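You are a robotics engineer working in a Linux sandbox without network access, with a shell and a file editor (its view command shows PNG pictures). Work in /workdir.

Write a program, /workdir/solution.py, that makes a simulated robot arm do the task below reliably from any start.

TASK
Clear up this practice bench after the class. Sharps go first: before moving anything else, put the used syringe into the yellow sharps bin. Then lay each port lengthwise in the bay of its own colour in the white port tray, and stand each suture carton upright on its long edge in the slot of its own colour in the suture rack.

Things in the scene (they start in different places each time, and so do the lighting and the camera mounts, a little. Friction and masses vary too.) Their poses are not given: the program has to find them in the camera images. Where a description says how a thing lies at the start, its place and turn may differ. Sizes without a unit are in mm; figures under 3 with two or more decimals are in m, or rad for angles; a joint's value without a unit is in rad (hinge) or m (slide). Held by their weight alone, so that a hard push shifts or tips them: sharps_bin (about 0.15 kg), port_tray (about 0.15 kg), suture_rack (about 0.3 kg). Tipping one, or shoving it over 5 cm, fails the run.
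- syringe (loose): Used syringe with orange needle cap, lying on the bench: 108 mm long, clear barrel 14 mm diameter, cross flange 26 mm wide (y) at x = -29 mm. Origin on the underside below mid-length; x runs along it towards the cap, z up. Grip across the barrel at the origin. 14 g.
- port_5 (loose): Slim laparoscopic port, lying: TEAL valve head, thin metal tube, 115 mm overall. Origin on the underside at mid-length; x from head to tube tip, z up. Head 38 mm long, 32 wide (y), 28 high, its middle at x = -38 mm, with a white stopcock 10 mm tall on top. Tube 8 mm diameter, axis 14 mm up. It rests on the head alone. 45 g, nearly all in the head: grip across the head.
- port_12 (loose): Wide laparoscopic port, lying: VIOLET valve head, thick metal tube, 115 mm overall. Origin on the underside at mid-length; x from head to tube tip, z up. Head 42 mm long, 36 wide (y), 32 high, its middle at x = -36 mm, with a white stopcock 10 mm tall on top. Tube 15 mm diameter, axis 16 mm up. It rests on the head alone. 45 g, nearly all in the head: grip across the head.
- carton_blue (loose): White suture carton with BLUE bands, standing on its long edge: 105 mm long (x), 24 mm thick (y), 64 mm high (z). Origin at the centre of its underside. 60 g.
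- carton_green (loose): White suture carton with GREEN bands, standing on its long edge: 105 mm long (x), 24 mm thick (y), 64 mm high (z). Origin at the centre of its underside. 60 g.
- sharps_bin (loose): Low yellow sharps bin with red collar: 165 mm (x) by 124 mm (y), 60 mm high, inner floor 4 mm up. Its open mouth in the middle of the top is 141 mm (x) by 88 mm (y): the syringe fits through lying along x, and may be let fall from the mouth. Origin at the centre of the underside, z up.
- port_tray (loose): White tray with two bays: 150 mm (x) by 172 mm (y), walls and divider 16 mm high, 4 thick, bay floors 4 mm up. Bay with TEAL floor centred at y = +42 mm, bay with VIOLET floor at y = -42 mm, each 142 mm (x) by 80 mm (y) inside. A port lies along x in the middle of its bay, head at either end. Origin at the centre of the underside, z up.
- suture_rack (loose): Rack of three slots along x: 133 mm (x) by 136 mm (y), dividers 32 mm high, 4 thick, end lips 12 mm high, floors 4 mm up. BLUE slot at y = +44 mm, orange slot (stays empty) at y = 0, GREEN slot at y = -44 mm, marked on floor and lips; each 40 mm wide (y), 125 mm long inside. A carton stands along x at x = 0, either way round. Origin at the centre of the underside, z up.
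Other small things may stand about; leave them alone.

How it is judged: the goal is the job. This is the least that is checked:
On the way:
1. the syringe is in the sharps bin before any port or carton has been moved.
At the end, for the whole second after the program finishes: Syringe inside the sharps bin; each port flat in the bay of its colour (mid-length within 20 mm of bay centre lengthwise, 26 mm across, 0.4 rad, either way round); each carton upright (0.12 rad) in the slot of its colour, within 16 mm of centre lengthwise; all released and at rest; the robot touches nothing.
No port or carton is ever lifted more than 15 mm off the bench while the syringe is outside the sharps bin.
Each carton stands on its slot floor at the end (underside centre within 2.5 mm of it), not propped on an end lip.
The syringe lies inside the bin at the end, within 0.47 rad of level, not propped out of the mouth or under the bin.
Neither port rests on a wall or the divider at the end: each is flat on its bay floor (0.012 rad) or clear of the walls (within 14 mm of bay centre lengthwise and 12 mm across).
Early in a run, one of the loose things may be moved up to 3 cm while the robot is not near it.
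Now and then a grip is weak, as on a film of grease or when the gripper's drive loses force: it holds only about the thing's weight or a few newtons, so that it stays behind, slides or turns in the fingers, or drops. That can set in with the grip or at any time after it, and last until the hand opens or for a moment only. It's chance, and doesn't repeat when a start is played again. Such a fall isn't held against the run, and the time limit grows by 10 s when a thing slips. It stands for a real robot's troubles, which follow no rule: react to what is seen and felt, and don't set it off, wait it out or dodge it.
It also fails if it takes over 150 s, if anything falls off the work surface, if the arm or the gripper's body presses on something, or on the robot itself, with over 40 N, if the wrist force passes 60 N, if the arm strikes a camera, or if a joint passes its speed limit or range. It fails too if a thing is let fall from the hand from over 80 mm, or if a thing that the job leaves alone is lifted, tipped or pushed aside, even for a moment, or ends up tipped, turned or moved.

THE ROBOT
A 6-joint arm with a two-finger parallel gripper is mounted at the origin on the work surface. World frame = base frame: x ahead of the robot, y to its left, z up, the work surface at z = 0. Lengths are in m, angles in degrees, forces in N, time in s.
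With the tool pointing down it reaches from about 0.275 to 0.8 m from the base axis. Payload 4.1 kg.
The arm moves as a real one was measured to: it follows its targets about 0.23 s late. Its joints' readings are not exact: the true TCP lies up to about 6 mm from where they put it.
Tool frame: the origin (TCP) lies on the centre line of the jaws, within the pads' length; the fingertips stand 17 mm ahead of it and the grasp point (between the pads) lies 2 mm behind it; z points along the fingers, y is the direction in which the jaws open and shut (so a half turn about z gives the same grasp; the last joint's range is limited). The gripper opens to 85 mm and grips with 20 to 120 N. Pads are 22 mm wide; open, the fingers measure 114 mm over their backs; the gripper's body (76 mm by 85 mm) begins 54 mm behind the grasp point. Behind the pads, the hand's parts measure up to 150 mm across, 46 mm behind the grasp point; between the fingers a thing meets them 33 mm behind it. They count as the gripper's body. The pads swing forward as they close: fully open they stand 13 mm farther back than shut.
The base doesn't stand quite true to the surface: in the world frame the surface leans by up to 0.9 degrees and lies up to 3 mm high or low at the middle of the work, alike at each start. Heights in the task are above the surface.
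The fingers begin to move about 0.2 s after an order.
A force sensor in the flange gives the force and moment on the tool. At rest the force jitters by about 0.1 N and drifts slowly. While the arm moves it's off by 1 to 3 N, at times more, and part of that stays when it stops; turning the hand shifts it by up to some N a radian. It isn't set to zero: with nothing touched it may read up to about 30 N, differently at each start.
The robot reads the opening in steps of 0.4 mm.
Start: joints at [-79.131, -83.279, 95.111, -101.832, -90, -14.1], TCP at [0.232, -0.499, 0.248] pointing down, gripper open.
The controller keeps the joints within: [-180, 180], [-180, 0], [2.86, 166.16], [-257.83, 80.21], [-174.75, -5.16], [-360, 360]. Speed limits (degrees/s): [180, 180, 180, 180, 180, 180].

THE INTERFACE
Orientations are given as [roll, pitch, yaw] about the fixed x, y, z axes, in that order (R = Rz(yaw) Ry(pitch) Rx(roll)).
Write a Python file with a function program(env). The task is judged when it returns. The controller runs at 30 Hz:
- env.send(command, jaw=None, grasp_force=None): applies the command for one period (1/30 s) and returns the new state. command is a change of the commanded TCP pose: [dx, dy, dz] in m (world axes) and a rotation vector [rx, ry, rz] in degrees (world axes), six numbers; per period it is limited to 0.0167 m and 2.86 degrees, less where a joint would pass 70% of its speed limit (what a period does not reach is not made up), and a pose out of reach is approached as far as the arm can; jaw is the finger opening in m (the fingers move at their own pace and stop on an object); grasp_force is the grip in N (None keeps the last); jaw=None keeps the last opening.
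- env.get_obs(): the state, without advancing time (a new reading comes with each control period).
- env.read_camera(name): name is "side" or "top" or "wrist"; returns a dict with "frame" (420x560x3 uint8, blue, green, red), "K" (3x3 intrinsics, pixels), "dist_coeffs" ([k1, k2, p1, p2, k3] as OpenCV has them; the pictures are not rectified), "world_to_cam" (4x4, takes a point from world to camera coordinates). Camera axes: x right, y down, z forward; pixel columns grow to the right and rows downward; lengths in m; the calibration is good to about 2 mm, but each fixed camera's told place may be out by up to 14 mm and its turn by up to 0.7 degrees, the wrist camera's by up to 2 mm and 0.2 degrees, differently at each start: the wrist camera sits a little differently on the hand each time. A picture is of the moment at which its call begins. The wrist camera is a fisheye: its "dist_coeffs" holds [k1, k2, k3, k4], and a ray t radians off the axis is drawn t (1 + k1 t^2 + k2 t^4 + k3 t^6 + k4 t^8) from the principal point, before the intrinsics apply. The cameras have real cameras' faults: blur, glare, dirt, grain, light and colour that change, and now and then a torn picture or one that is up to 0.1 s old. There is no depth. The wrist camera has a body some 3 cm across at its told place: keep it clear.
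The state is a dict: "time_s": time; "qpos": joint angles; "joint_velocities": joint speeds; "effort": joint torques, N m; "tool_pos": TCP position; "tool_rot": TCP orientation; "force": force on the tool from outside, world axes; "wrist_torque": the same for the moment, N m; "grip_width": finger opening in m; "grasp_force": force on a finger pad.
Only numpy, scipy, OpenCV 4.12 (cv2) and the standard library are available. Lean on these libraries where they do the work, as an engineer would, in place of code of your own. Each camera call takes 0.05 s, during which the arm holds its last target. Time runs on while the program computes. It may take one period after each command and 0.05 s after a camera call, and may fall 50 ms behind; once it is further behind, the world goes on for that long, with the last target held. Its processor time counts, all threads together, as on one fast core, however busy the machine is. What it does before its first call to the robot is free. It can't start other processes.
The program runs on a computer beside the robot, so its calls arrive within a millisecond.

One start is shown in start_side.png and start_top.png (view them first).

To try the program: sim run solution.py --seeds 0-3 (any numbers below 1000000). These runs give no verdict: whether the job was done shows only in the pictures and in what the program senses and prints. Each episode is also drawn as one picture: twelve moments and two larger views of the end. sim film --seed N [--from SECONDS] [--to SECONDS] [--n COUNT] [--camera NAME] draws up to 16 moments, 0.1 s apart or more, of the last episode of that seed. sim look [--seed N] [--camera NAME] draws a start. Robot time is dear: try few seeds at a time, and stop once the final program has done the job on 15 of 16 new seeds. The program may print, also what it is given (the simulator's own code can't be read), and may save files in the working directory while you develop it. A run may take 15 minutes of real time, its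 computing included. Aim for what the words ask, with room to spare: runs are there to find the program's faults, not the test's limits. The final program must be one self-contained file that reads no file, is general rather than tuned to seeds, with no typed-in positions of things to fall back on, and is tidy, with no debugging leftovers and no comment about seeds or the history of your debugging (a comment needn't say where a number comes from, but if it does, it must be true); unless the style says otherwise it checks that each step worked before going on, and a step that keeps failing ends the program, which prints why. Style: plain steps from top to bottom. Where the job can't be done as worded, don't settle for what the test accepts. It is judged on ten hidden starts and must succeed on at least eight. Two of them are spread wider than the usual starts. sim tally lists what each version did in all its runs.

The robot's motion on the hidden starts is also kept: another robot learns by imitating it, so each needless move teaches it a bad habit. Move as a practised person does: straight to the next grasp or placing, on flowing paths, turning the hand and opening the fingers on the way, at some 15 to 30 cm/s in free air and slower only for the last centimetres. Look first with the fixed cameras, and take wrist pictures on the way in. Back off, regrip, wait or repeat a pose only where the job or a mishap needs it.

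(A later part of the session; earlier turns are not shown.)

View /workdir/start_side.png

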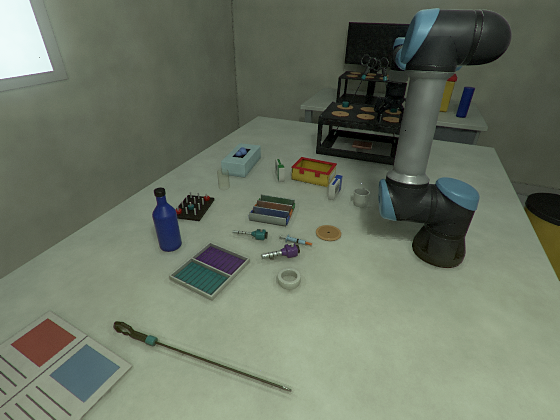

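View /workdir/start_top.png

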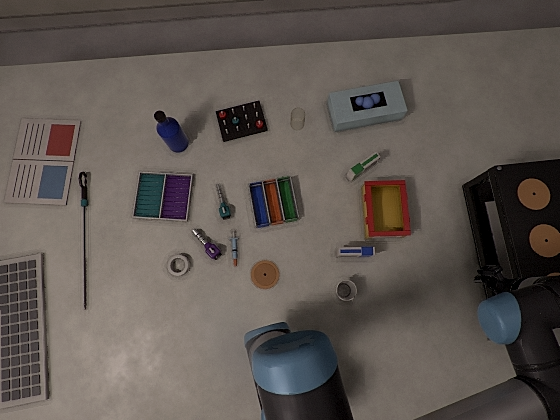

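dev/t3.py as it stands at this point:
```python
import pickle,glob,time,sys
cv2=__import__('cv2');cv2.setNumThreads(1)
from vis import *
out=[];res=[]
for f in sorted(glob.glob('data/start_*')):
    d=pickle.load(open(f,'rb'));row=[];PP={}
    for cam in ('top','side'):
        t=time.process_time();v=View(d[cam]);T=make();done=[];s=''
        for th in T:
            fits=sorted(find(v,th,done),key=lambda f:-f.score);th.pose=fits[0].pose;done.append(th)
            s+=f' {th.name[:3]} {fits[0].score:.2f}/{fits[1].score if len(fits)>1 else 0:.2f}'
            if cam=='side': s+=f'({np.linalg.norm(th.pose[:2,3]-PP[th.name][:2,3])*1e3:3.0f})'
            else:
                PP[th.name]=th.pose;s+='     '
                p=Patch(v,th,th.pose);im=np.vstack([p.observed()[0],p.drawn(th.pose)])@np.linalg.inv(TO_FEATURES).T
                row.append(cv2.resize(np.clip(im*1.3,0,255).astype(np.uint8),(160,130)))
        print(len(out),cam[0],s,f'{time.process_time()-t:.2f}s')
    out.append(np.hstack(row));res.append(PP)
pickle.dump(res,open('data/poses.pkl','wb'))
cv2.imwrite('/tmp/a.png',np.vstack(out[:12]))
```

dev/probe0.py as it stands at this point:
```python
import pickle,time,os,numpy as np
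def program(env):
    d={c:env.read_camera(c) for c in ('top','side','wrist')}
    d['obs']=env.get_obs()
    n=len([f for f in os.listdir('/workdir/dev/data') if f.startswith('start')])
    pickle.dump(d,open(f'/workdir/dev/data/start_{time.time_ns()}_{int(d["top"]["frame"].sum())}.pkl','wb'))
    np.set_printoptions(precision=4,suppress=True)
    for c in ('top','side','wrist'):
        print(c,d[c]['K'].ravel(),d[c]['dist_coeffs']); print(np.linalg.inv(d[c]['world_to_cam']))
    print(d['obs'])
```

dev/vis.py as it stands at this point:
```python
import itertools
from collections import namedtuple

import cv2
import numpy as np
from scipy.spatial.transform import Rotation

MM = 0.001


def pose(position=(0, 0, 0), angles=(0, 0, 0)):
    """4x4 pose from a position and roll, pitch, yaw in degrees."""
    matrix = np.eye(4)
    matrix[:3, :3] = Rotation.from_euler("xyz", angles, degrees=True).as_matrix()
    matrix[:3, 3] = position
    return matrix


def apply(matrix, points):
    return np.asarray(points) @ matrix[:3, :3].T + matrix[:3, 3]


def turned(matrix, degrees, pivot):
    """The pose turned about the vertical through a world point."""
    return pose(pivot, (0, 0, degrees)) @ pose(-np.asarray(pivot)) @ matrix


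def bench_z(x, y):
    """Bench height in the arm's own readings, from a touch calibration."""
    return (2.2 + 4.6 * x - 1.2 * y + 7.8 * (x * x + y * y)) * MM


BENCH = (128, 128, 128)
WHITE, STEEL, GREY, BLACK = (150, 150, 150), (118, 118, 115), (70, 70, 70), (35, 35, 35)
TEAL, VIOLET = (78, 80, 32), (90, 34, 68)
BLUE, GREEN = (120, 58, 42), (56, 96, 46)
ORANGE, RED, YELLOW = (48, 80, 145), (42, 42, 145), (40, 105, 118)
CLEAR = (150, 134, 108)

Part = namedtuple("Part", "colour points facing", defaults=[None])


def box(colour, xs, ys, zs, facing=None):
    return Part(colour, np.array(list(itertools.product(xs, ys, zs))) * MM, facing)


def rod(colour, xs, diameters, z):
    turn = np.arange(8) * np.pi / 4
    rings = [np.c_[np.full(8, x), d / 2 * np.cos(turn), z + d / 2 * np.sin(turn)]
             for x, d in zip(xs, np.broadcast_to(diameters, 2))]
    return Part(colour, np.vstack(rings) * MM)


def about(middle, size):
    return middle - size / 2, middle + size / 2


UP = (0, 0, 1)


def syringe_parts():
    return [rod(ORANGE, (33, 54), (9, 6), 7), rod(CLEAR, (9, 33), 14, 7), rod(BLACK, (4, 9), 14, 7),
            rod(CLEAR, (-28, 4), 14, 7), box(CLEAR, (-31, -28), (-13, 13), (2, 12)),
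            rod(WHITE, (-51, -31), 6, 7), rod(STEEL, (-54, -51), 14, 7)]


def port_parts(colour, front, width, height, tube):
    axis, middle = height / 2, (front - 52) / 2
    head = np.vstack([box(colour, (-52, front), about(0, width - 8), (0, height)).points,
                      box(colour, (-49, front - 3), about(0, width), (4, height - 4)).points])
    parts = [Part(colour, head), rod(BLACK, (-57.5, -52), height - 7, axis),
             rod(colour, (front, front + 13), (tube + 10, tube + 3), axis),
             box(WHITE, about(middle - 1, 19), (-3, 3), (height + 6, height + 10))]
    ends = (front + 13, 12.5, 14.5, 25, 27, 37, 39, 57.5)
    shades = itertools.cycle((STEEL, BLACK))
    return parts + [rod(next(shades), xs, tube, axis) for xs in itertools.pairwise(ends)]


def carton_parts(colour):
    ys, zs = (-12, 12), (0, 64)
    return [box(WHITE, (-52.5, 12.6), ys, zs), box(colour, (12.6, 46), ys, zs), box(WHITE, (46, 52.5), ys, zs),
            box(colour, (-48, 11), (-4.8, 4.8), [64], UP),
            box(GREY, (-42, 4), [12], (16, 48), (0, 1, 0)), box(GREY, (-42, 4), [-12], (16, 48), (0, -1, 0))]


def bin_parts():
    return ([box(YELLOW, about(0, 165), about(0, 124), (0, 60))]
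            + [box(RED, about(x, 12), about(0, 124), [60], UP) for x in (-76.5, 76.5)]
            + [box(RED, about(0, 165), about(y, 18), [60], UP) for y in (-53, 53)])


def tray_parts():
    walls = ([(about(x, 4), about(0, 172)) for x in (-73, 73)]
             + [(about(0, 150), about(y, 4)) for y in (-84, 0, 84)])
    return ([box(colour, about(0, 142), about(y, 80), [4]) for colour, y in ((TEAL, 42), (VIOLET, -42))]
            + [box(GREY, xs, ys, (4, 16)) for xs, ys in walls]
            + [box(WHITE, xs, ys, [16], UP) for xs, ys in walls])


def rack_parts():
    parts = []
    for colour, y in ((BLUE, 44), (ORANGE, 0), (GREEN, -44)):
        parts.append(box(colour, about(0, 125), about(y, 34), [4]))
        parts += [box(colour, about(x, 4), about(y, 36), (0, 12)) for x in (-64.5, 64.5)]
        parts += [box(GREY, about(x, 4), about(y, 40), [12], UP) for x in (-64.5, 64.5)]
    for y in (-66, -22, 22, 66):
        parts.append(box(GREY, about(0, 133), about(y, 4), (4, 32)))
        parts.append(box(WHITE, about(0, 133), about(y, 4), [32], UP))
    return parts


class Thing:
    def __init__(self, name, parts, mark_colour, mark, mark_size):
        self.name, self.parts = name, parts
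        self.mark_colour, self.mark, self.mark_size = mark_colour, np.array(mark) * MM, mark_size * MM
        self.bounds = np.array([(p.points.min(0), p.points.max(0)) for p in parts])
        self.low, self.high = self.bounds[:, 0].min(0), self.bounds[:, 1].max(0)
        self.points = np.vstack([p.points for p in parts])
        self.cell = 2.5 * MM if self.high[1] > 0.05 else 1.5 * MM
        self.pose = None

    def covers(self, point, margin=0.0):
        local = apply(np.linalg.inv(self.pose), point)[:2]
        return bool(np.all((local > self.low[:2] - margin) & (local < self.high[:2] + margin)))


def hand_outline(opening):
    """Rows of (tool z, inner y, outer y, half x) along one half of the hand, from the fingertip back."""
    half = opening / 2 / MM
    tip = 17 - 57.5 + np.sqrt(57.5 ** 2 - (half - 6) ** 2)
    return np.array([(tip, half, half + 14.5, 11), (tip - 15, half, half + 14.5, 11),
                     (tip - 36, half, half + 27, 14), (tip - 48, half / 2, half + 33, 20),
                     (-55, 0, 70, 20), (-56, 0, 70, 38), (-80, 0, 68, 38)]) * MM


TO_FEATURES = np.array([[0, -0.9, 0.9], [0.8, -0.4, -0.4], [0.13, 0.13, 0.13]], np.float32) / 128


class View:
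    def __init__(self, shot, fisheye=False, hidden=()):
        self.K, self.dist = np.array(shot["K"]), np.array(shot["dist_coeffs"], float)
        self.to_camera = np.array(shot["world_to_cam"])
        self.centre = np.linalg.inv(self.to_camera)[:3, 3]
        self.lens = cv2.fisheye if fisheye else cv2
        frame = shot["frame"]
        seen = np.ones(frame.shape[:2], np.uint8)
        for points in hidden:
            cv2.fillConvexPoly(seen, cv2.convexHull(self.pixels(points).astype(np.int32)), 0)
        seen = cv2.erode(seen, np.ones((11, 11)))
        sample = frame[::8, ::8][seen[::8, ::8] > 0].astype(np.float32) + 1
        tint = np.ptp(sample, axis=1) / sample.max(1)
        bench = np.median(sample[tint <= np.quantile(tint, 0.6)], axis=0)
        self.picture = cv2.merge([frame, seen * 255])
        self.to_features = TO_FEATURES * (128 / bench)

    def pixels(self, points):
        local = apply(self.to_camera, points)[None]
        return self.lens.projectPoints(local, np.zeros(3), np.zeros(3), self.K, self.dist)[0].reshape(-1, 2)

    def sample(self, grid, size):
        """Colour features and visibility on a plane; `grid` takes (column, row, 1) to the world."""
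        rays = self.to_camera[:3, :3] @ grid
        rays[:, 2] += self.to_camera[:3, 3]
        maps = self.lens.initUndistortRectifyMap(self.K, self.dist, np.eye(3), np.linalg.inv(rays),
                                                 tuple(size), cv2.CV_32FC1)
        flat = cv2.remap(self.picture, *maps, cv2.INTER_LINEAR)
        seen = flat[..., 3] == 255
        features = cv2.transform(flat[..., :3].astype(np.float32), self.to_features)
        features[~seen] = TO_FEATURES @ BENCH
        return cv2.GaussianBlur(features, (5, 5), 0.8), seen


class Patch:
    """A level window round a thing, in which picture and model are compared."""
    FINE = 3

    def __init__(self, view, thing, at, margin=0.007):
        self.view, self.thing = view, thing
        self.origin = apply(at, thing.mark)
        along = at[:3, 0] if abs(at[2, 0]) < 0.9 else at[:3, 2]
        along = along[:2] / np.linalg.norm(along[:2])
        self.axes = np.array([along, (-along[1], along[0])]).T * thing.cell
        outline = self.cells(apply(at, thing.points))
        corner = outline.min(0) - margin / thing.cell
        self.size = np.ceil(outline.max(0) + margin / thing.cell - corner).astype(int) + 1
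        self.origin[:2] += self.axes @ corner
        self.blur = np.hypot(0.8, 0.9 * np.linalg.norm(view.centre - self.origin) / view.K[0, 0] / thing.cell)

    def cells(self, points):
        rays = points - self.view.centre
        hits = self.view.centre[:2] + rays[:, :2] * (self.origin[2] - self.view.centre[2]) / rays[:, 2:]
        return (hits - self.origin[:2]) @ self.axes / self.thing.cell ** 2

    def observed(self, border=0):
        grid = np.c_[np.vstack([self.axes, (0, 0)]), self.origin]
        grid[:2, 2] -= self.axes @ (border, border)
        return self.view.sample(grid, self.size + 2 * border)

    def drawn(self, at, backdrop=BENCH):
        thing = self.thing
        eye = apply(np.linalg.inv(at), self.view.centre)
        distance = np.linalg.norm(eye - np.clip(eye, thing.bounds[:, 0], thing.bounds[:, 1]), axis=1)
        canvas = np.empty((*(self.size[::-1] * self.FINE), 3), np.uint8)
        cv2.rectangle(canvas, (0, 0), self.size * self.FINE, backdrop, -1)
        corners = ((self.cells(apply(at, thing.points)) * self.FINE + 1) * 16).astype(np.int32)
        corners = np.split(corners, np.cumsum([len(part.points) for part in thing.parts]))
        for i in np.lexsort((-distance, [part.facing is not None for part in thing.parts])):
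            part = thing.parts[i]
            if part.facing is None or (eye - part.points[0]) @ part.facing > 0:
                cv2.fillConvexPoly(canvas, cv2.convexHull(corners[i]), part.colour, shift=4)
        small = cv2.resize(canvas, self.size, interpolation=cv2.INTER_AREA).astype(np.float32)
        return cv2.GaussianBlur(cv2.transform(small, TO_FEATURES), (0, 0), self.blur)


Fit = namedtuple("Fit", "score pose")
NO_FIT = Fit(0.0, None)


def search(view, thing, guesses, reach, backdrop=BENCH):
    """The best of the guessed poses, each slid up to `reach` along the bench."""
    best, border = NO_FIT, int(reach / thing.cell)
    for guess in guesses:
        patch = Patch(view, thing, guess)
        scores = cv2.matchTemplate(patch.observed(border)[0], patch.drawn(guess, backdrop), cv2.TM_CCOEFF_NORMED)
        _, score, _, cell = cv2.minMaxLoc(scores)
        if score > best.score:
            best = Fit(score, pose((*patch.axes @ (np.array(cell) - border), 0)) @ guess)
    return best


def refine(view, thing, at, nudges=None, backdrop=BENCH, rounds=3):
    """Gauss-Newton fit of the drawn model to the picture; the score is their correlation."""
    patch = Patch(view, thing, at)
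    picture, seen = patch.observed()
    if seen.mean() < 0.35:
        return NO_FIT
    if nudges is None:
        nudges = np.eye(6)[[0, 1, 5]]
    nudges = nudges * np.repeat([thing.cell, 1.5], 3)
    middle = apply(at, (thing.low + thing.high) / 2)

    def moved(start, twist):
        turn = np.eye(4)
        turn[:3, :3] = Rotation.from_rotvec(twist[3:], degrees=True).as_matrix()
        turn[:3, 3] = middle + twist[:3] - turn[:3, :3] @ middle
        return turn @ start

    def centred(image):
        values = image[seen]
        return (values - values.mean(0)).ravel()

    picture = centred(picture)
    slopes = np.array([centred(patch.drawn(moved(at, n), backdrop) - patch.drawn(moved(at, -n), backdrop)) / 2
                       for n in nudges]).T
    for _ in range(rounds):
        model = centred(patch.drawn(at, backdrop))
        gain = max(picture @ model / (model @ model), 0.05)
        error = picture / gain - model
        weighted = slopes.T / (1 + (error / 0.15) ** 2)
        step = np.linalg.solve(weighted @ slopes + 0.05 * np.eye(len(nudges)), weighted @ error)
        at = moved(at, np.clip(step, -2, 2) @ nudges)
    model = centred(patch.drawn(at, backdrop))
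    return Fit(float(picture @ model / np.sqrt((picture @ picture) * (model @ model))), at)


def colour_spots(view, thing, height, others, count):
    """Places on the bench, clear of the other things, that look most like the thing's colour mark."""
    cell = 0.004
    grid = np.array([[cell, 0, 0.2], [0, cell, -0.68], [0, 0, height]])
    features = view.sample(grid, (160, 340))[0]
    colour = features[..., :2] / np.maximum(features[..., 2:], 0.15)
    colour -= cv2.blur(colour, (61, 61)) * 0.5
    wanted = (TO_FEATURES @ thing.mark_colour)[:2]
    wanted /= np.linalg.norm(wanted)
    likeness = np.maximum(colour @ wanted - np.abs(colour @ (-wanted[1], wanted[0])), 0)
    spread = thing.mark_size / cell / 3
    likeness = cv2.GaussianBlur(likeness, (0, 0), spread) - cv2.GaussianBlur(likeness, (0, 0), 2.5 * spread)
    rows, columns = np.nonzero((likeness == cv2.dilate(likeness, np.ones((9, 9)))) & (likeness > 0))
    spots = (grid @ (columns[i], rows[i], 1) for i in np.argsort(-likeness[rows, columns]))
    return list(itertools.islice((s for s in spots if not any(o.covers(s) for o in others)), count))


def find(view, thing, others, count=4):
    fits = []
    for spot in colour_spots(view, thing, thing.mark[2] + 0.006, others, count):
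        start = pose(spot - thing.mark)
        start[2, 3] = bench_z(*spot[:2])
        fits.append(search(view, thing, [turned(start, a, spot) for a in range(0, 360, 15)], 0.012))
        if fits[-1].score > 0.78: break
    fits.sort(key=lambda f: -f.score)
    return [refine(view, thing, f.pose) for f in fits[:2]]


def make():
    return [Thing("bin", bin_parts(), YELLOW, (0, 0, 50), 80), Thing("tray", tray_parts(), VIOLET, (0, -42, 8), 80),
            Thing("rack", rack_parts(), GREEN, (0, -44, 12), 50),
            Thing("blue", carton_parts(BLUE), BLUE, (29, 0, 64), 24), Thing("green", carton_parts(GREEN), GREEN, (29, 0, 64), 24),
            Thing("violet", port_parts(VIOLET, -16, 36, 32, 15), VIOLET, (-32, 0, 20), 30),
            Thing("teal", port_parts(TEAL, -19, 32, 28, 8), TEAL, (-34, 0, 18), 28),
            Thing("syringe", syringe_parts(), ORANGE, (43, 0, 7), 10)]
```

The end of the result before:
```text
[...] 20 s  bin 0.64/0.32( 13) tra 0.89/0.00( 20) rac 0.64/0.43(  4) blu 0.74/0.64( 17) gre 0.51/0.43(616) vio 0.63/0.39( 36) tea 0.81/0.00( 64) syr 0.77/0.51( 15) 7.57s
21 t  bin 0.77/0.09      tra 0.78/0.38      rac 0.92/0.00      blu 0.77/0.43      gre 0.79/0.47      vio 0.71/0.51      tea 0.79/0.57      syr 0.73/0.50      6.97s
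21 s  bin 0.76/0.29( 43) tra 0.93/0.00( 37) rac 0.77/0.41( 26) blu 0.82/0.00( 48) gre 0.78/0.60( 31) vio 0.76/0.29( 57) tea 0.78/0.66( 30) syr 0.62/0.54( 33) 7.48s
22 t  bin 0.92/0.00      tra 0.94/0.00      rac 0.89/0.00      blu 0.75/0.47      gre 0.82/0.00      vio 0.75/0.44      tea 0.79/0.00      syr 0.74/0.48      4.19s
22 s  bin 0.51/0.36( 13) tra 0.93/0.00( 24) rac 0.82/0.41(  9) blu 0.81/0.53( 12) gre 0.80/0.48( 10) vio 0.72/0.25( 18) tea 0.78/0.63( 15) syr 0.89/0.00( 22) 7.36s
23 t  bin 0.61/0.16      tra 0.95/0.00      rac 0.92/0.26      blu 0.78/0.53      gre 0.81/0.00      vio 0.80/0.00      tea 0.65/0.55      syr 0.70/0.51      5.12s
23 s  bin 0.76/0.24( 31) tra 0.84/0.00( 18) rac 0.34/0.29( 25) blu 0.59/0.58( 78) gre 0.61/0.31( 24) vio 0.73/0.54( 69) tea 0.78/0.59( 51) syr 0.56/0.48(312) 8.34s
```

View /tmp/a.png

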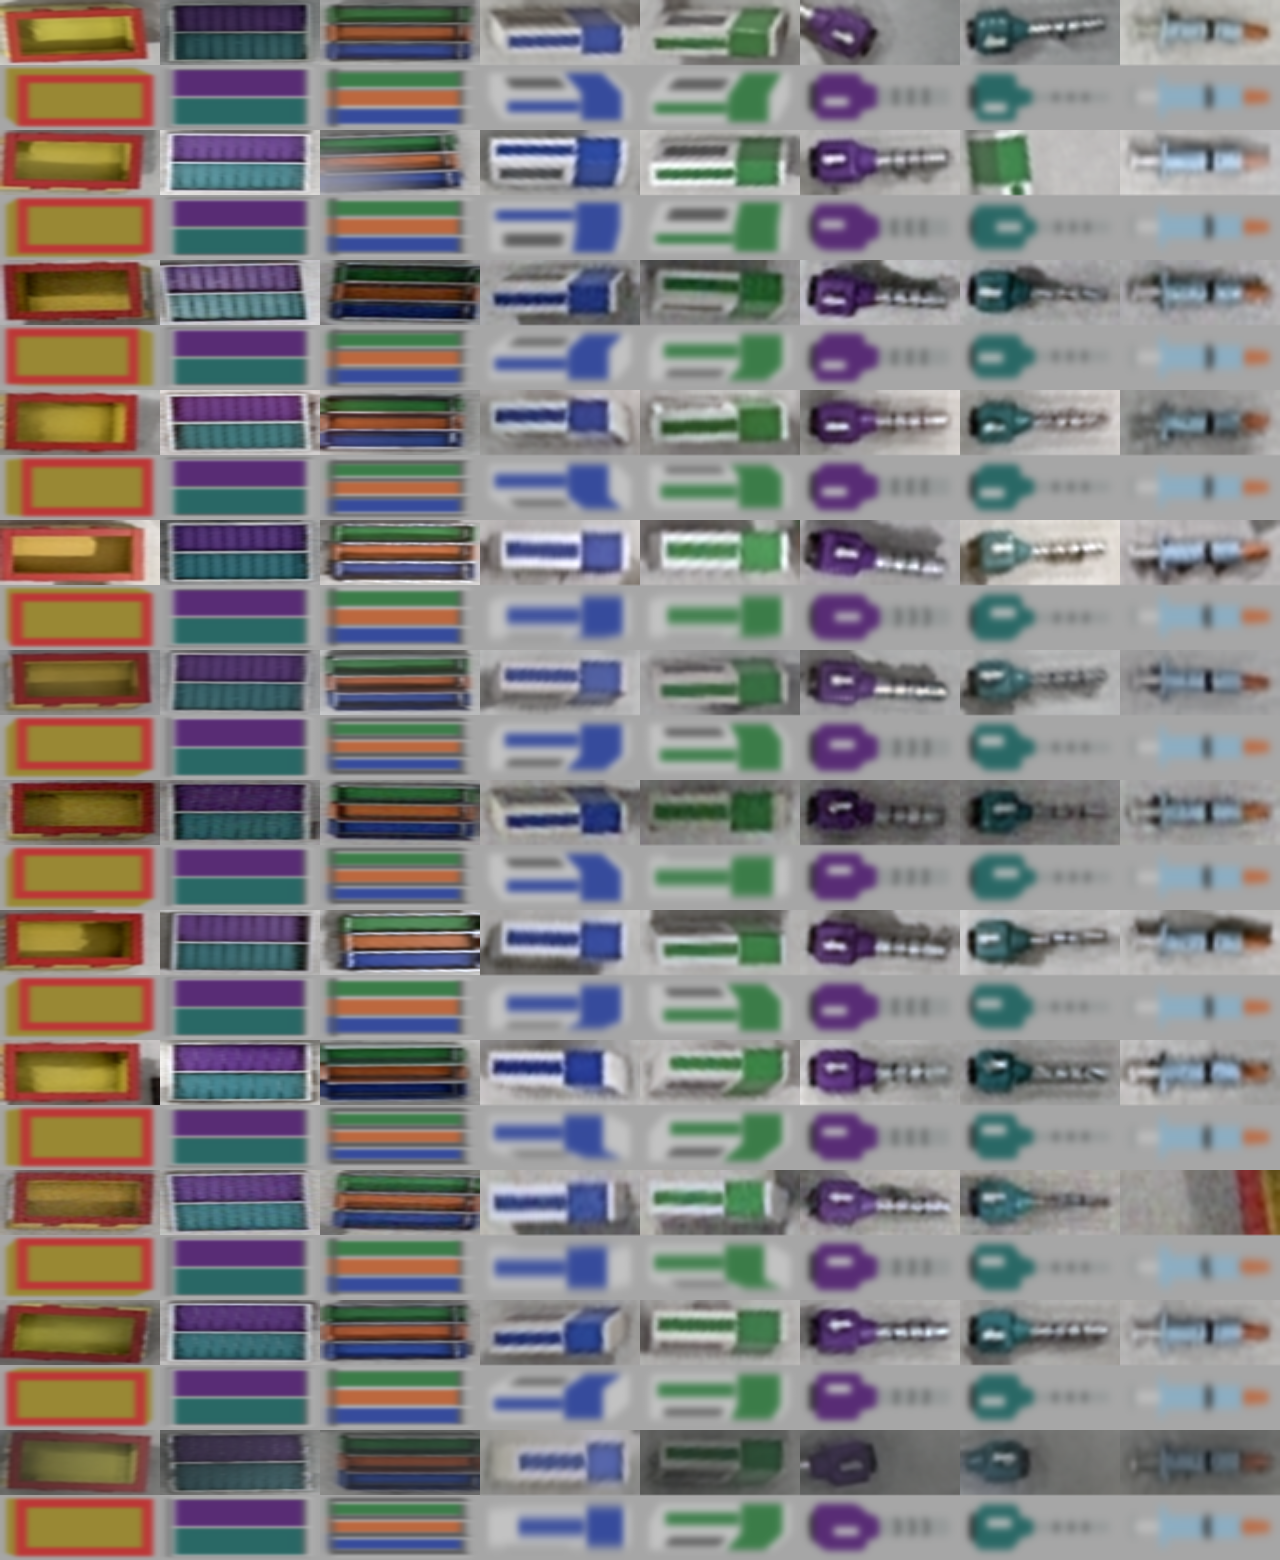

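```bash
cd /workdir/dev; cat > t4.py <<'E'
import pickle,glob,time,sys,cProfile,pstats
cv2=__import__('cv2');cv2.setNumThreads(1)
from vis import *
d=pickle.load(open(sorted(glob.glob('data/start_*'))[0],'rb'))
def f():
    v=View(d['top']);done=[]
    for th in make():
        fits=sorted(find(v,th,done),key=lambda f:-f.score);th.pose=fits[0].pose;done.append(th)
cProfile.run('f()','/tmp/p');pstats.Stats('/tmp/p').sort_stats('tottime').print_stats(14)
E
OMP_NUM_THREADS=1 python3 t4.py | tail -22
cat > probe3.py <<'E'
import sys,time,cv2
sys.path.insert(0,'/workdir/dev')
exec(open('/workdir/dev/vis.py').read())
def program(env):
    print(cv2.getNumThreads())
    for n in (None,1):
        if n: cv2.setNumThreads(n)
        v=View(env.read_camera('top'));t=env.send([0]*6)['time_s'];c=time.process_time()
        find(v,make()[2],[]);find(v,make()[-1],[])
        c=time.process_time()-c;print(env.send([0]*6)['time_s']-t,c)
E
cd ..; sim run dev/probe3.py --seeds 1
```

```text
         149747 function calls (149739 primitive calls) in 4.229 seconds

   Ordered by: internal time
   List reduced from 246 to 14 due to restriction <14>

   ncalls  tottime  percall  cumtime  percall filename:lineno(function)
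      408    3.530    0.009    3.530    0.009 {matchTemplate}
      961    0.076    0.000    0.076    0.000 {GaussianBlur}
      518    0.044    0.000    0.259    0.000 /workdir/dev/vis.py:199(drawn)
      518    0.035    0.000    0.035    0.000 {resize}
     2031    0.032    0.000    0.032    0.000 /workdir/dev/vis.py:19(apply)
      427    0.030    0.000    0.158    0.000 /workdir/dev/vis.py:160(sample)
      945    0.028    0.000    0.028    0.000 {transform}
      427    0.027    0.000    0.027    0.000 {remap}
     3010    0.023    0.000    0.023    0.000 {method 'astype' of 'numpy.ndarray' objects}
      419    0.023    0.000    0.084    0.000 /workdir/dev/vis.py:177(__init__)
      914    0.023    0.000    0.033    0.000 /workdir/dev/vis.py:11(pose)
      427    0.022    0.000    0.022    0.000 {initUndistortRectifyMap}
     4572    0.021    0.000    0.021    0.000 {fillConvexPoly}


seed 1: ran (2.88 s, 1.34 s of it while the program computed)
  peaks (forces smoothed over 0.04 s; joint_speed as a share of its limit): {'wrist_N': 0.02, 'joint_speed': 0.0}
  printed:
    1
    0.725 1.1891504789999998
    0.6832999999999999 1.1612396079999998
seed 1 drawn, picture: /workdir/pics/film_28_1.png
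1 run
```

```bash
cd /workdir/dev; cat > t5.py <<'E'
import cv2,numpy as np,time
from scipy.signal import fftconvolve
cv2.setNumThreads(1)
def T(f):
    t=time.process_time()
    for i in range(30):f()
    return round((time.process_time()-t)/30*1e3,2)
for (h,w,b) in ((30,86,8),(15,43,4),(15,43,15),(38,38,9),(22,45,15)):
    a=np.random.rand(h+2*b,w+2*b,4).astype('f4');m=np.random.rand(h,w,4).astype('f4')
    A=cv2.split(a);M=cv2.split(m)
    print(h,w,b,T(lambda:cv2.matchTemplate(a,m,cv2.TM_CCOEFF_NORMED)),T(lambda:[cv2.matchTemplate(x,y,cv2.TM_CCORR) for x,y in zip(A,M)]),
      T(lambda:cv2.matchTemplate(a.reshape(len(a),-1),m.reshape(h,-1),cv2.TM_CCORR)),T(lambda:fftconvolve(a,m,'valid',axes=(0,1)).sum(2)),
      T(lambda:np.einsum('ijkl,kl->ij',np.lib.stride_tricks.sliding_window_view(a.reshape(len(a),-1),(h,w*4))[:,::4],m.reshape(h,-1))))
E
OMP_NUM_THREADS=1 python3 t5.py
```

```text
30 86 8 11.73 11.21 8.31 1.23 0.72
15 43 4 5.42 6.03 3.94 0.29 0.08
15 43 15 8.67 0.33 0.22 0.46 0.62
38 38 9 8.48 8.95 4.81 0.54 0.5
22 45 15 9.9 11.12 5.9 0.65 0.95
```

```bash
cd /workdir/dev; python3 - <<'E'
s=open('vis.py').read()
a=s.index('TO_FEATURES = np');b=s.index('def make')
s=s[:a]+'''TO_FEATURES = np.array([[0, -0.9, 0.9], [0.8, -0.4, -0.4], [0.13, 0.13, 0.13]], np.float32) / 128
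EW,EC=1.6,0.16

def with_edges(features):
    """Adds a channel of brightness edges, which shows metal and white parts against the grey bench."""
    edges = cv2.morphologyEx(features[..., 2], cv2.MORPH_GRADIENT, np.ones((3, 3)))
    return cv2.merge([features, EW * np.minimum(edges, EC)])


class View:
    def __init__(self, shot, fisheye=False, hidden=()):
        self.K, self.dist = np.array(shot["K"]), np.array(shot["dist_coeffs"], float)
        self.to_camera = np.array(shot["world_to_cam"])
        self.centre = np.linalg.inv(self.to_camera)[:3, 3]
        self.lens = cv2.fisheye if fisheye else cv2
        self.picture = cv2.cvtColor(shot["frame"], cv2.COLOR_BGR2BGRA)
        for points in hidden:
            self.hide(points, 6)
        sample = self.picture[::8, ::8]
        sample = sample[sample[..., 3] > 0, :3].astype(np.float32) + 1
        tint = np.ptp(sample, axis=1) / sample.max(1)
        bench = np.median(sample[tint <= np.quantile(tint, 0.6)], axis=0)
        self.to_features = TO_FEATURES * (128 / bench)

    def hide(self, points, pad=1):
        """Blanks the part of the picture that a convex body fills."""
        local = apply(self.to_camera, points)[None]
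        pixels = self.lens.projectPoints(local, np.zeros(3), np.zeros(3), self.K, self.dist)[0]
        hull = cv2.convexHull(pixels.reshape(-1, 2).astype(np.int32))
        cv2.fillConvexPoly(self.picture, hull, (0, 0, 0, 0))
        cv2.polylines(self.picture, [hull], True, (0, 0, 0, 0), 2 * pad)

    def sample(self, grid, size):
        """Features and visibility on a level plane; `grid` takes (column, row, 1) to the world."""
        rays = self.to_camera[:3, :3] @ grid
        rays[:, 2] += self.to_camera[:3, 3]
        maps = self.lens.initUndistortRectifyMap(self.K, self.dist, np.eye(3), np.linalg.inv(rays),
                                                 tuple(size), cv2.CV_32FC1)
        flat = cv2.remap(self.picture, *maps, cv2.INTER_LINEAR)
        seen = cv2.erode(flat[..., 3], np.ones((3, 3))) == 255
        features = with_edges(cv2.transform(flat[..., :3].astype(np.float32), self.to_features))
        if not seen.all():
            features[~seen] = np.median(features[seen][::7], axis=0) if seen.any() else 0
        return cv2.GaussianBlur(features, (5, 5), 0.7), seen


class Patch:
    """A level window round a thing, in which picture and model are compared."""

    def __init__(self, view, thing, at, cell, margin=0.007):
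        self.view, self.thing, self.cell = view, thing, cell
        self.origin = apply(at, thing.mark)
        along = at[:2, 0] if abs(at[2, 0]) < 0.9 else at[:2, 2]
        self.axes = np.array([along, (-along[1], along[0])]).T * cell / np.linalg.norm(along)
        outline = self.cells(apply(at, thing.points))
        corner = outline.min(0) - margin / cell
        self.size = np.ceil(outline.max(0) + margin / cell - corner).astype(int) + 1
        self.origin[:2] += self.axes @ corner
        self.blur = np.hypot(0.7, 0.5 * np.linalg.norm(view.centre - self.origin) / view.K[0, 0] / cell)

    def cells(self, points):
        rays = points - self.view.centre
        hits = self.view.centre[:2] + rays[:, :2] * (self.origin[2] - self.view.centre[2]) / rays[:, 2:]
        return (hits - self.origin[:2]) @ self.axes / self.cell ** 2

    def observed(self, border=0):
        grid = np.c_[np.vstack([self.axes, (0, 0)]), self.origin]
        grid[:2, 2] -= self.axes @ (border, border)
        return self.view.sample(grid, self.size + 2 * border)

    def drawn(self, at, backdrop=BENCH):
        """The model, painted far to near at three times the window's resolution."""
        thing = self.thing
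        eye = apply(np.linalg.inv(at), self.view.centre)
        distance = np.linalg.norm(eye - np.clip(eye, thing.bounds[:, 0], thing.bounds[:, 1]), axis=1)
        canvas = np.empty((*(self.size[::-1] * 3), 3), np.uint8)
        cv2.rectangle(canvas, (0, 0), self.size * 3, backdrop, -1)
        corners = ((self.cells(apply(at, thing.points)) * 3 + 1) * 16).astype(np.int32)
        for i in np.lexsort((-distance, [part.facing is not None for part in thing.parts])):
            part = thing.parts[i]
            if part.facing is None or (eye - part.points[0]) @ part.facing > 0:
                cv2.fillConvexPoly(canvas, cv2.convexHull(corners[thing.rows[i]]), part.colour, shift=4)
        small = cv2.resize(canvas, self.size, interpolation=cv2.INTER_AREA).astype(np.float32)
        return cv2.GaussianBlur(with_edges(cv2.transform(small, TO_FEATURES)), (0, 0), self.blur)


Fit = namedtuple("Fit", "score pose")
NO_FIT = Fit(0.0, None)


def correlation(picture, model):
    """Normalised correlation of the model at every place within the picture."""
    rows, columns = model.shape[:2]
    model = model - cv2.mean(model)
    product = fftconvolve(picture, model[::-1, ::-1].astype(np.float32), "valid", axes=(0, 1)).sum(2)
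    sums, squares = (s[rows:, columns:] - s[rows:, :-columns] - s[:-rows, columns:] + s[:-rows, :-columns]
                     for s in cv2.integral2(picture))
    spread = (squares - sums ** 2 / (rows * columns)).sum(2)
    energy = (model ** 2).sum()
    return product / np.sqrt((spread + 0.01 * energy) * energy)


def search(view, thing, guesses, reach, backdrop=BENCH):
    """The best of the guessed poses, each slid up to `reach` along the bench."""
    best, cell = NO_FIT, 1.8 * thing.cell
    border = int(reach / cell)
    for guess in guesses:
        patch = Patch(view, thing, guess, cell)
        _, score, _, place = cv2.minMaxLoc(correlation(patch.observed(border)[0], patch.drawn(guess, backdrop)))
        if score > best.score:
            best = Fit(score, pose((*patch.axes @ (np.array(place) - border), 0)) @ guess)
    return best


def refine(view, thing, at, nudges=None, backdrop=BENCH, rounds=3):
    """Gauss-Newton fit of the drawn model to the picture; the score is their correlation."""
    if at is None:
        return NO_FIT
    patch = Patch(view, thing, at, thing.cell)
    picture, seen = patch.observed()
    if seen.mean() < 0.35:
        return NO_FIT
    if nudges is None:
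        nudges = np.eye(6)[[0, 1, 5]]
    nudges = nudges * np.repeat([thing.cell, 2.0], 3)
    middle = apply(at, (thing.low + thing.high) / 2)

    def moved(start, twist):
        turn = np.eye(4)
        turn[:3, :3] = cv2.Rodrigues(np.radians(twist[3:]))[0]
        turn[:3, 3] = middle + twist[:3] - turn[:3, :3] @ middle
        return turn @ start

    def centred(image):
        return ((image - np.float32(cv2.mean(image, seen.view(np.uint8)))) * seen[..., None]).ravel()

    picture = centred(picture)
    slopes = np.array([centred(patch.drawn(moved(at, n), backdrop) - patch.drawn(moved(at, -n), backdrop)) / 2
                       for n in nudges])
    for _ in range(rounds):
        model = centred(patch.drawn(at, backdrop))
        error = picture / max(picture @ model / (model @ model), 0.05) - model
        weighted = slopes / (1 + (error / 0.2) ** 2)
        step = np.linalg.solve(weighted @ slopes.T + 0.05 * np.eye(len(nudges)), weighted @ error)
        at = moved(at, np.clip(1.3 * step, -2, 2) @ nudges)
    model = centred(patch.drawn(at, backdrop))
    return Fit(float(picture @ model / np.sqrt((picture @ picture) * (model @ model))), at)


def colour_spots(view, thing, height, count):
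    """The places on the bench that look most like the thing's colour mark."""
    cell = 0.004
    grid = np.array([[cell, 0, 0.22], [0, cell, -0.64], [0, 0, height]])
    features = view.sample(grid, (148, 320))[0]
    colour = features[..., :2] / np.maximum(features[..., 2:3], 0.2)
    wanted = (TO_FEATURES @ thing.mark_colour)[:2]
    wanted /= np.linalg.norm(wanted)
    likeness = np.maximum(colour @ wanted - np.abs(colour @ np.float32((-wanted[1], wanted[0]))), 0)
    spread = thing.mark_size / cell / 3
    likeness = cv2.GaussianBlur(likeness, (0, 0), spread) - cv2.GaussianBlur(likeness, (0, 0), 2 * spread)
    rows, columns = np.nonzero((likeness == cv2.dilate(likeness, np.ones((9, 9)))) & (likeness > 0))
    return [grid @ (columns[i], rows[i], 1) for i in np.argsort(-likeness[rows, columns])[:count]]


def find(view, thing, count=6):
    fits = []
    for spot in colour_spots(view, thing, thing.mark[2] + 0.006, count):
        start = pose(spot - thing.mark)
        start[2, 3] = bench_z(*spot[:2])
        rough = search(view, thing, [turned(start, a, spot) for a in range(0, 360, 15)], 0.008 + thing.mark_size / 3)
        fits.append(refine(view, thing, rough.pose, rounds=5))
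        if fits[-1].score > 0.78: break
    return fits


'''+s[b:]
s=s.replace("from scipy.spatial","from scipy.signal import fftconvolve\nfrom scipy.spatial")
s=s.replace("        self.cell = 2.5","        ends = np.cumsum([0] + [len(p.points) for p in parts])\n        self.rows = [slice(*pair) for pair in itertools.pairwise(ends)]\n        self.cell = 2.5")
s=s.replace("(118, 118, 115)","(100, 100, 98)")
open('vis.py','w').write(s)
E
cat > t3.py <<'E'
import pickle,glob,time,sys
cv2=__import__('cv2');cv2.setNumThreads(1)
from vis import *
out=[];res=[]
for f in sorted(glob.glob('data/start_*')):
    d=pickle.load(open(f,'rb'));row=[];PP={}
    for cam in ('top','side'):
        t=time.process_time();v=View(d[cam]);v0=View(d[cam]);T=make();done=[];s=''
        for th in T:
            fits=sorted(find(v,th),key=lambda f:-f.score);th.pose=fits[0].pose;v.hide(apply(th.pose,th.points))
            s+=f' {th.name[:3]} {fits[0].score:.2f}/{fits[1].score if len(fits)>1 else 0:.2f}'
            if cam=='side': s+=f'({np.linalg.norm(th.pose[:2,3]-PP[th.name][:2,3])*1e3:3.0f})'
            else:
                PP[th.name]=th.pose;s+='     '
                p=Patch(v0,th,th.pose,th.cell);im=p.observed()[0][...,:3]@np.linalg.inv(TO_FEATURES).T
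                row.append(cv2.resize(np.clip(im*1.3,0,255).astype(np.uint8),(160,65)))
        print(len(out),cam[0],s,f'{time.process_time()-t:.2f}s')
    out.append(np.hstack(row));res.append(PP)
pickle.dump(res,open('data/poses.pkl','wb'))
cv2.imwrite('/tmp/a.png',np.vstack(out))
E
OMP_NUM_THREADS=1 python3 t3.py
```

View /tmp/a.png

```text
0 t  bin 0.85/0.00      tra 0.91/0.00      rac 0.91/0.00      blu 0.81/0.00      gre 0.82/0.00      vio 0.69/0.53      tea 0.71/0.51      syr 0.73/0.44      1.11s
0 s  bin 0.88/0.00(  8) tra 0.89/0.48(  7) rac 0.36/0.27( 50) blu 0.80/0.00(  7) gre 0.68/0.51( 25) vio 0.83/0.00(  8) tea 0.63/0.52( 52) syr 0.80/0.00( 10) 1.26s
1 t  bin 0.89/0.00      tra 0.94/0.00      rac 0.83/0.21      blu 0.90/0.00      gre 0.85/0.00      vio 0.81/0.00      tea 0.57/0.49      syr 0.68/0.43      0.82s
1 s  bin 0.80/0.00( 52) tra 0.93/0.00( 26) rac 0.45/0.44( 45) blu 0.93/0.00( 51) gre 0.66/0.47( 44) vio 0.83/0.00( 43) tea 0.81/0.00( 28) syr 0.85/0.00( 28) 1.07s
2 t  bin 0.85/0.00      tra 0.82/0.00      rac 0.88/0.21      blu 0.84/0.00      gre 0.82/0.00      vio 0.69/0.28      tea 0.77/0.54      syr 0.68/0.40      1.08s
2 s  bin 0.78/0.00( 24) tra 0.92/0.00( 16) rac 0.40/0.40( 10) blu 0.92/0.00( 29) gre 0.88/0.00( 31) vio 0.72/0.29( 19) tea 0.66/0.52( 16) syr 0.87/0.00( 21) 1.37s
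3 t  bin 0.87/0.00      tra 0.91/0.00      rac 0.91/0.00      blu 0.82/0.00      gre 0.82/0.00      vio 0.76/0.31      tea 0.80/0.00      syr 0.73/0.37      0.82s
3 s  bin 0.73/0.36( 35) tra 0.87/0.00( 14) rac 0.37/0.33( 88) blu 0.81/0.00( 18) gre 0.54/0.33( 19) vio 0.57/0.34( 89) tea 0.73/0.44( 25) syr 0.78/0.00( 20) 1.87s
4 t  bin 0.84/0.00      tra 0.93/0.00      rac 0.87/0.00      blu 0.83/0.00      gre 0.83/0.00      vio 0.71/0.36      tea 0.63/0.46      syr 0.68/0.45      1.03s
4 s  bin 0.85/0.00( 13) tra 0.85/0.00(  2) rac 0.41/0.33( 37) blu 0.76/0.47(  7) gre 0.91/0.00(  5) vio 0.73/0.51(  3) tea 0.73/0.63( 61) syr 0.51/0.47(246) 1.67s
5 t  bin 0.89/0.00      tra 0.93/0.00      rac 0.83/0.22      blu 0.84/0.00      gre 0.88/0.00      vio 0.68/0.35      tea 0.69/0.52      syr 0.77/0.43      1.09s
5 s  bin 0.83/0.00( 24) tra 0.89/0.00( 17) rac 0.81/0.66( 13) blu 0.95/0.00(  8) gre 0.85/0.00( 15) vio 0.82/0.00( 11) tea 0.83/0.00( 12) syr 0.82/0.00( 15) 0.57s
6 t  bin 0.89/0.00      tra 0.92/0.00      rac 0.90/0.00      blu 0.84/0.00      gre 0.90/0.00      vio 0.77/0.30      tea 0.81/0.34      syr 0.75/0.41      0.90s
6 s  bin 0.82/0.00( 13) tra 0.90/0.00(  9) rac 0.69/0.30( 18) blu 0.71/0.56( 12) gre 0.66/0.48(  8) vio 0.75/0.34( 11) tea 0.77/0.51(  6) syr 0.44/0.44(246) 1.99s
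7 t  bin 0.88/0.00      tra 0.91/0.00      rac 0.87/0.00      blu 0.81/0.00      gre 0.77/0.41      vio 0.71/0.43      tea 0.75/0.50      syr 0.61/0.40      1.46s
7 s  bin 0.83/0.00( 24) tra 0.92/0.00( 17) rac 0.42/0.24( 26) blu 0.73/0.44( 16) gre 0.41/0.37(399) vio 0.68/0.40( 19) tea 0.53/0.52(383) syr 0.64/0.49( 18) 1.95s
8 t  bin 0.89/0.00      tra 0.93/0.00      rac 0.85/0.23      blu 0.88/0.00      gre 0.90/0.00      vio 0.85/0.00      tea 0.80/0.36      syr 0.75/0.40      0.72s
8 s  bin 0.86/0.00(  9) tra 0.87/0.00(  9) rac 0.69/0.59( 14) blu 0.74/0.58( 10) gre 0.83/0.00(  9) vio 0.66/0.29( 43) tea 0.73/0.49( 10) syr 0.75/0.43( 11) 1.70s
9 t  bin 0.86/0.00      tra 0.93/0.00      rac 0.91/0.00      blu 0.81/0.00      gre 0.78/0.00      vio 0.76/0.24      tea 0.84/0.00      syr 0.76/0.42      0.78s
9 s  bin 0.74/0.42( 79) tra 0.88/0.00( 40) rac 0.42/0.42( 44) blu 0.83/0.00( 39) gre 0.91/0.00( 42) vio 0.81/0.00( 50) tea 0.78/0.45( 67) syr 0.91/0.00( 50) 1.29s
10 t  bin 0.88/0.00      tra 0.94/0.00      rac 0.91/0.00      blu 0.89/0.00      gre 0.85/0.00      vio 0.80/0.00      tea 0.78/0.00      syr 0.81/0.00      0.40s
10 s  bin 0.82/0.00( 41) tra 0.87/0.18( 23) rac 0.38/0.26(  2) blu 0.94/0.00( 40) gre 0.77/0.43( 25) vio 0.80/0.00( 34) tea 0.82/0.00( 35) syr 0.84/0.00( 28) 1.15s
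11 t  bin 0.82/0.00      tra 0.84/0.00      rac 0.88/0.19      blu 0.91/0.00      gre 0.80/0.00      vio 0.62/0.24      tea 0.72/0.49      syr 0.82/0.00      0.86s
11 s  bin 0.87/0.00( 30) tra 0.87/0.00( 34) rac 0.73/0.25( 39) blu 0.83/0.00( 33) gre 0.82/0.00( 30) vio 0.72/0.47( 76) tea 0.81/0.00( 33) syr 0.81/0.00( 31) 1.13s
12 t  bin 0.74/0.19      tra 0.91/0.00      rac 0.92/0.00      blu 0.85/0.00      gre 0.76/0.40      vio 0.64/0.28      tea 0.71/0.44      syr 0.74/0.41      1.62s
12 s  bin 0.74/0.37( 17) tra 0.90/0.00(  4) rac 0.37/0.24( 27) blu 0.65/0.50( 10) gre 0.59/0.40( 13) vio 0.68/0.35( 59) tea 0.76/0.45(  7) syr 0.72/0.44(  7) 2.30s
13 t  bin 0.91/0.00      tra 0.90/0.00      rac 0.90/0.00      blu 0.85/0.00      gre 0.85/0.00      vio 0.74/0.31      tea 0.68/0.53      syr 0.73/0.47      0.96s
13 s  bin 0.84/0.00( 20) tra 0.94/0.00( 23) rac 0.39/0.37(399) blu 0.89/0.00( 18) gre 0.48/0.47(340) vio 0.76/0.53( 22) tea 0.75/0.51( 51) syr 0.81/0.00( 19) 1.49s
14 t  bin 0.88/0.00      tra 0.91/0.00      rac 0.89/0.25      blu 0.82/0.00      gre 0.84/0.00      vio 0.73/0.26      tea 0.78/0.45      syr 0.70/0.39      0.99s
14 s  bin 0.84/0.00( 11) tra 0.90/0.00( 12) rac 0.41/0.27( 58) blu 0.76/0.48( 11) gre 0.68/0.49( 11) vio 0.62/0.33(  6) tea 0.78/0.00( 13) syr 0.71/0.44( 12) 1.66s
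15 t  bin 0.84/0.00      tra 0.88/0.00      rac 0.89/0.18      blu 0.79/0.00      gre 0.83/0.00      vio 0.67/0.31      tea 0.77/0.45      syr 0.59/0.39      1.00s
15 s  bin 0.44/0.27( 18) tra 0.86/0.00( 20) rac 0.49/0.38( 11) blu 0.73/0.46( 19) gre 0.63/0.46( 13) vio 0.60/0.27( 23) tea 0.70/0.48( 20) syr 0.60/0.42( 21) 2.19s
16 t  bin 0.87/0.00      tra 0.92/0.00      rac 0.90/0.26      blu 0.83/0.00      gre 0.83/0.00      vio 0.65/0.34      tea 0.78/0.46      syr 0.76/0.45      1.01s
16 s  bin 0.80/0.00( 22) tra 0.91/0.00( 17) rac 0.42/0.34( 51) blu 0.59/0.50( 21) gre 0.59/0.41( 19) vio 0.69/0.47( 22) tea 0.65/0.55( 18) syr 0.66/0.43( 20) 1.89s
17 t  bin 0.89/0.00      tra 0.94/0.00      rac 0.87/0.28      blu 0.74/0.59      gre 0.90/0.00      vio 0.73/0.30      tea 0.75/0.52      syr 0.77/0.44      1.18s
17 s  bin 0.87/0.00( 18) tra 0.77/0.76( 30) rac 0.72/0.28( 16) blu 0.89/0.00( 20) gre 0.54/0.41( 70) vio 0.70/0.40( 39) tea 0.82/0.00( 16) syr 0.84/0.00( 24) 1.56s
18 t  bin 0.86/0.00      tra 0.91/0.00      rac 0.92/0.00      blu 0.90/0.00      gre 0.89/0.00      vio 0.79/0.00      tea 0.82/0.00      syr 0.74/0.37      0.58s
18 s  bin 0.81/0.00( 31) tra 0.87/0.00( 32) rac 0.67/0.61( 20) blu 0.83/0.00( 35) gre 0.82/0.00( 25) vio 0.66/0.46( 25) tea 0.79/0.00( 25) syr 0.80/0.00( 24) 0.98s
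19 t  bin 0.88/0.00      tra 0.89/0.00      rac 0.90/0.00      blu 0.81/0.00      gre 0.74/0.33      vio 0.71/0.29      tea 0.80/0.43      syr 0.74/0.39      1.00s
19 s  bin 0.81/0.00(  4) tra 0.87/0.00(  4) rac 0.37/0.29( 49) blu 0.67/0.49(  7) gre 0.78/0.40(  7) vio 0.69/0.41(  9) tea 0.71/0.51(  5) syr 0.61/0.43(  8) 1.93s
20 t  bin 0.86/0.00      tra 0.90/0.00      rac 0.86/0.23      blu 0.90/0.00      gre 0.82/0.00      vio 0.79/0.00      tea 0.69/0.47      syr 0.78/0.00      0.66s
20 s  bin 0.87/0.00( 17) tra 0.87/0.00( 21) rac 0.69/0.29( 13) blu 0.81/0.00( 17) gre 0.78/0.00( 18) vio 0.84/0.00( 18) tea 0.77/0.46( 18) syr 0.74/0.42( 16) 1.17s
21 t  bin 0.86/0.00      tra 0.75/0.36      rac 0.87/0.00      blu 0.76/0.47      gre 0.79/0.00      vio 0.62/0.34      tea 0.76/0.40      syr 0.66/0.39      1.45s
21 s  bin 0.77/0.31( 39) tra 0.89/0.00( 40) rac 0.77/0.26( 30) blu 0.81/0.00( 47) gre 0.77/0.50( 31) vio 0.73/0.25( 32) tea 0.76/0.46( 31) syr 0.50/0.44(117) 2.06s
22 t  bin 0.89/0.00      tra 0.93/0.00      rac 0.86/0.00      blu 0.73/0.45      gre 0.79/0.00      vio 0.72/0.42      tea 0.76/0.43      syr 0.67/0.43      1.16s
22 s  bin 0.83/0.00( 28) tra 0.89/0.00( 24) rac 0.77/0.29(  6) blu 0.78/0.00( 12) gre 0.78/0.00( 10) vio 0.67/0.49( 17) tea 0.77/0.53( 15) syr 0.86/0.00( 22) 1.19s
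23 t  bin 0.84/0.00      tra 0.92/0.00      rac 0.89/0.21      blu 0.75/0.43      gre 0.79/0.00      vio 0.67/0.45      tea 0.65/0.47      syr 0.63/0.40      1.22s
23 s  bin 0.82/0.00( 25) tra 0.81/0.00( 17) rac 0.28/0.24( 35) blu 0.61/0.49( 21) gre 0.58/0.35( 24) vio 0.70/0.41( 13) tea 0.73/0.50( 49) syr 0.68/0.49( 23) 1.98s
```

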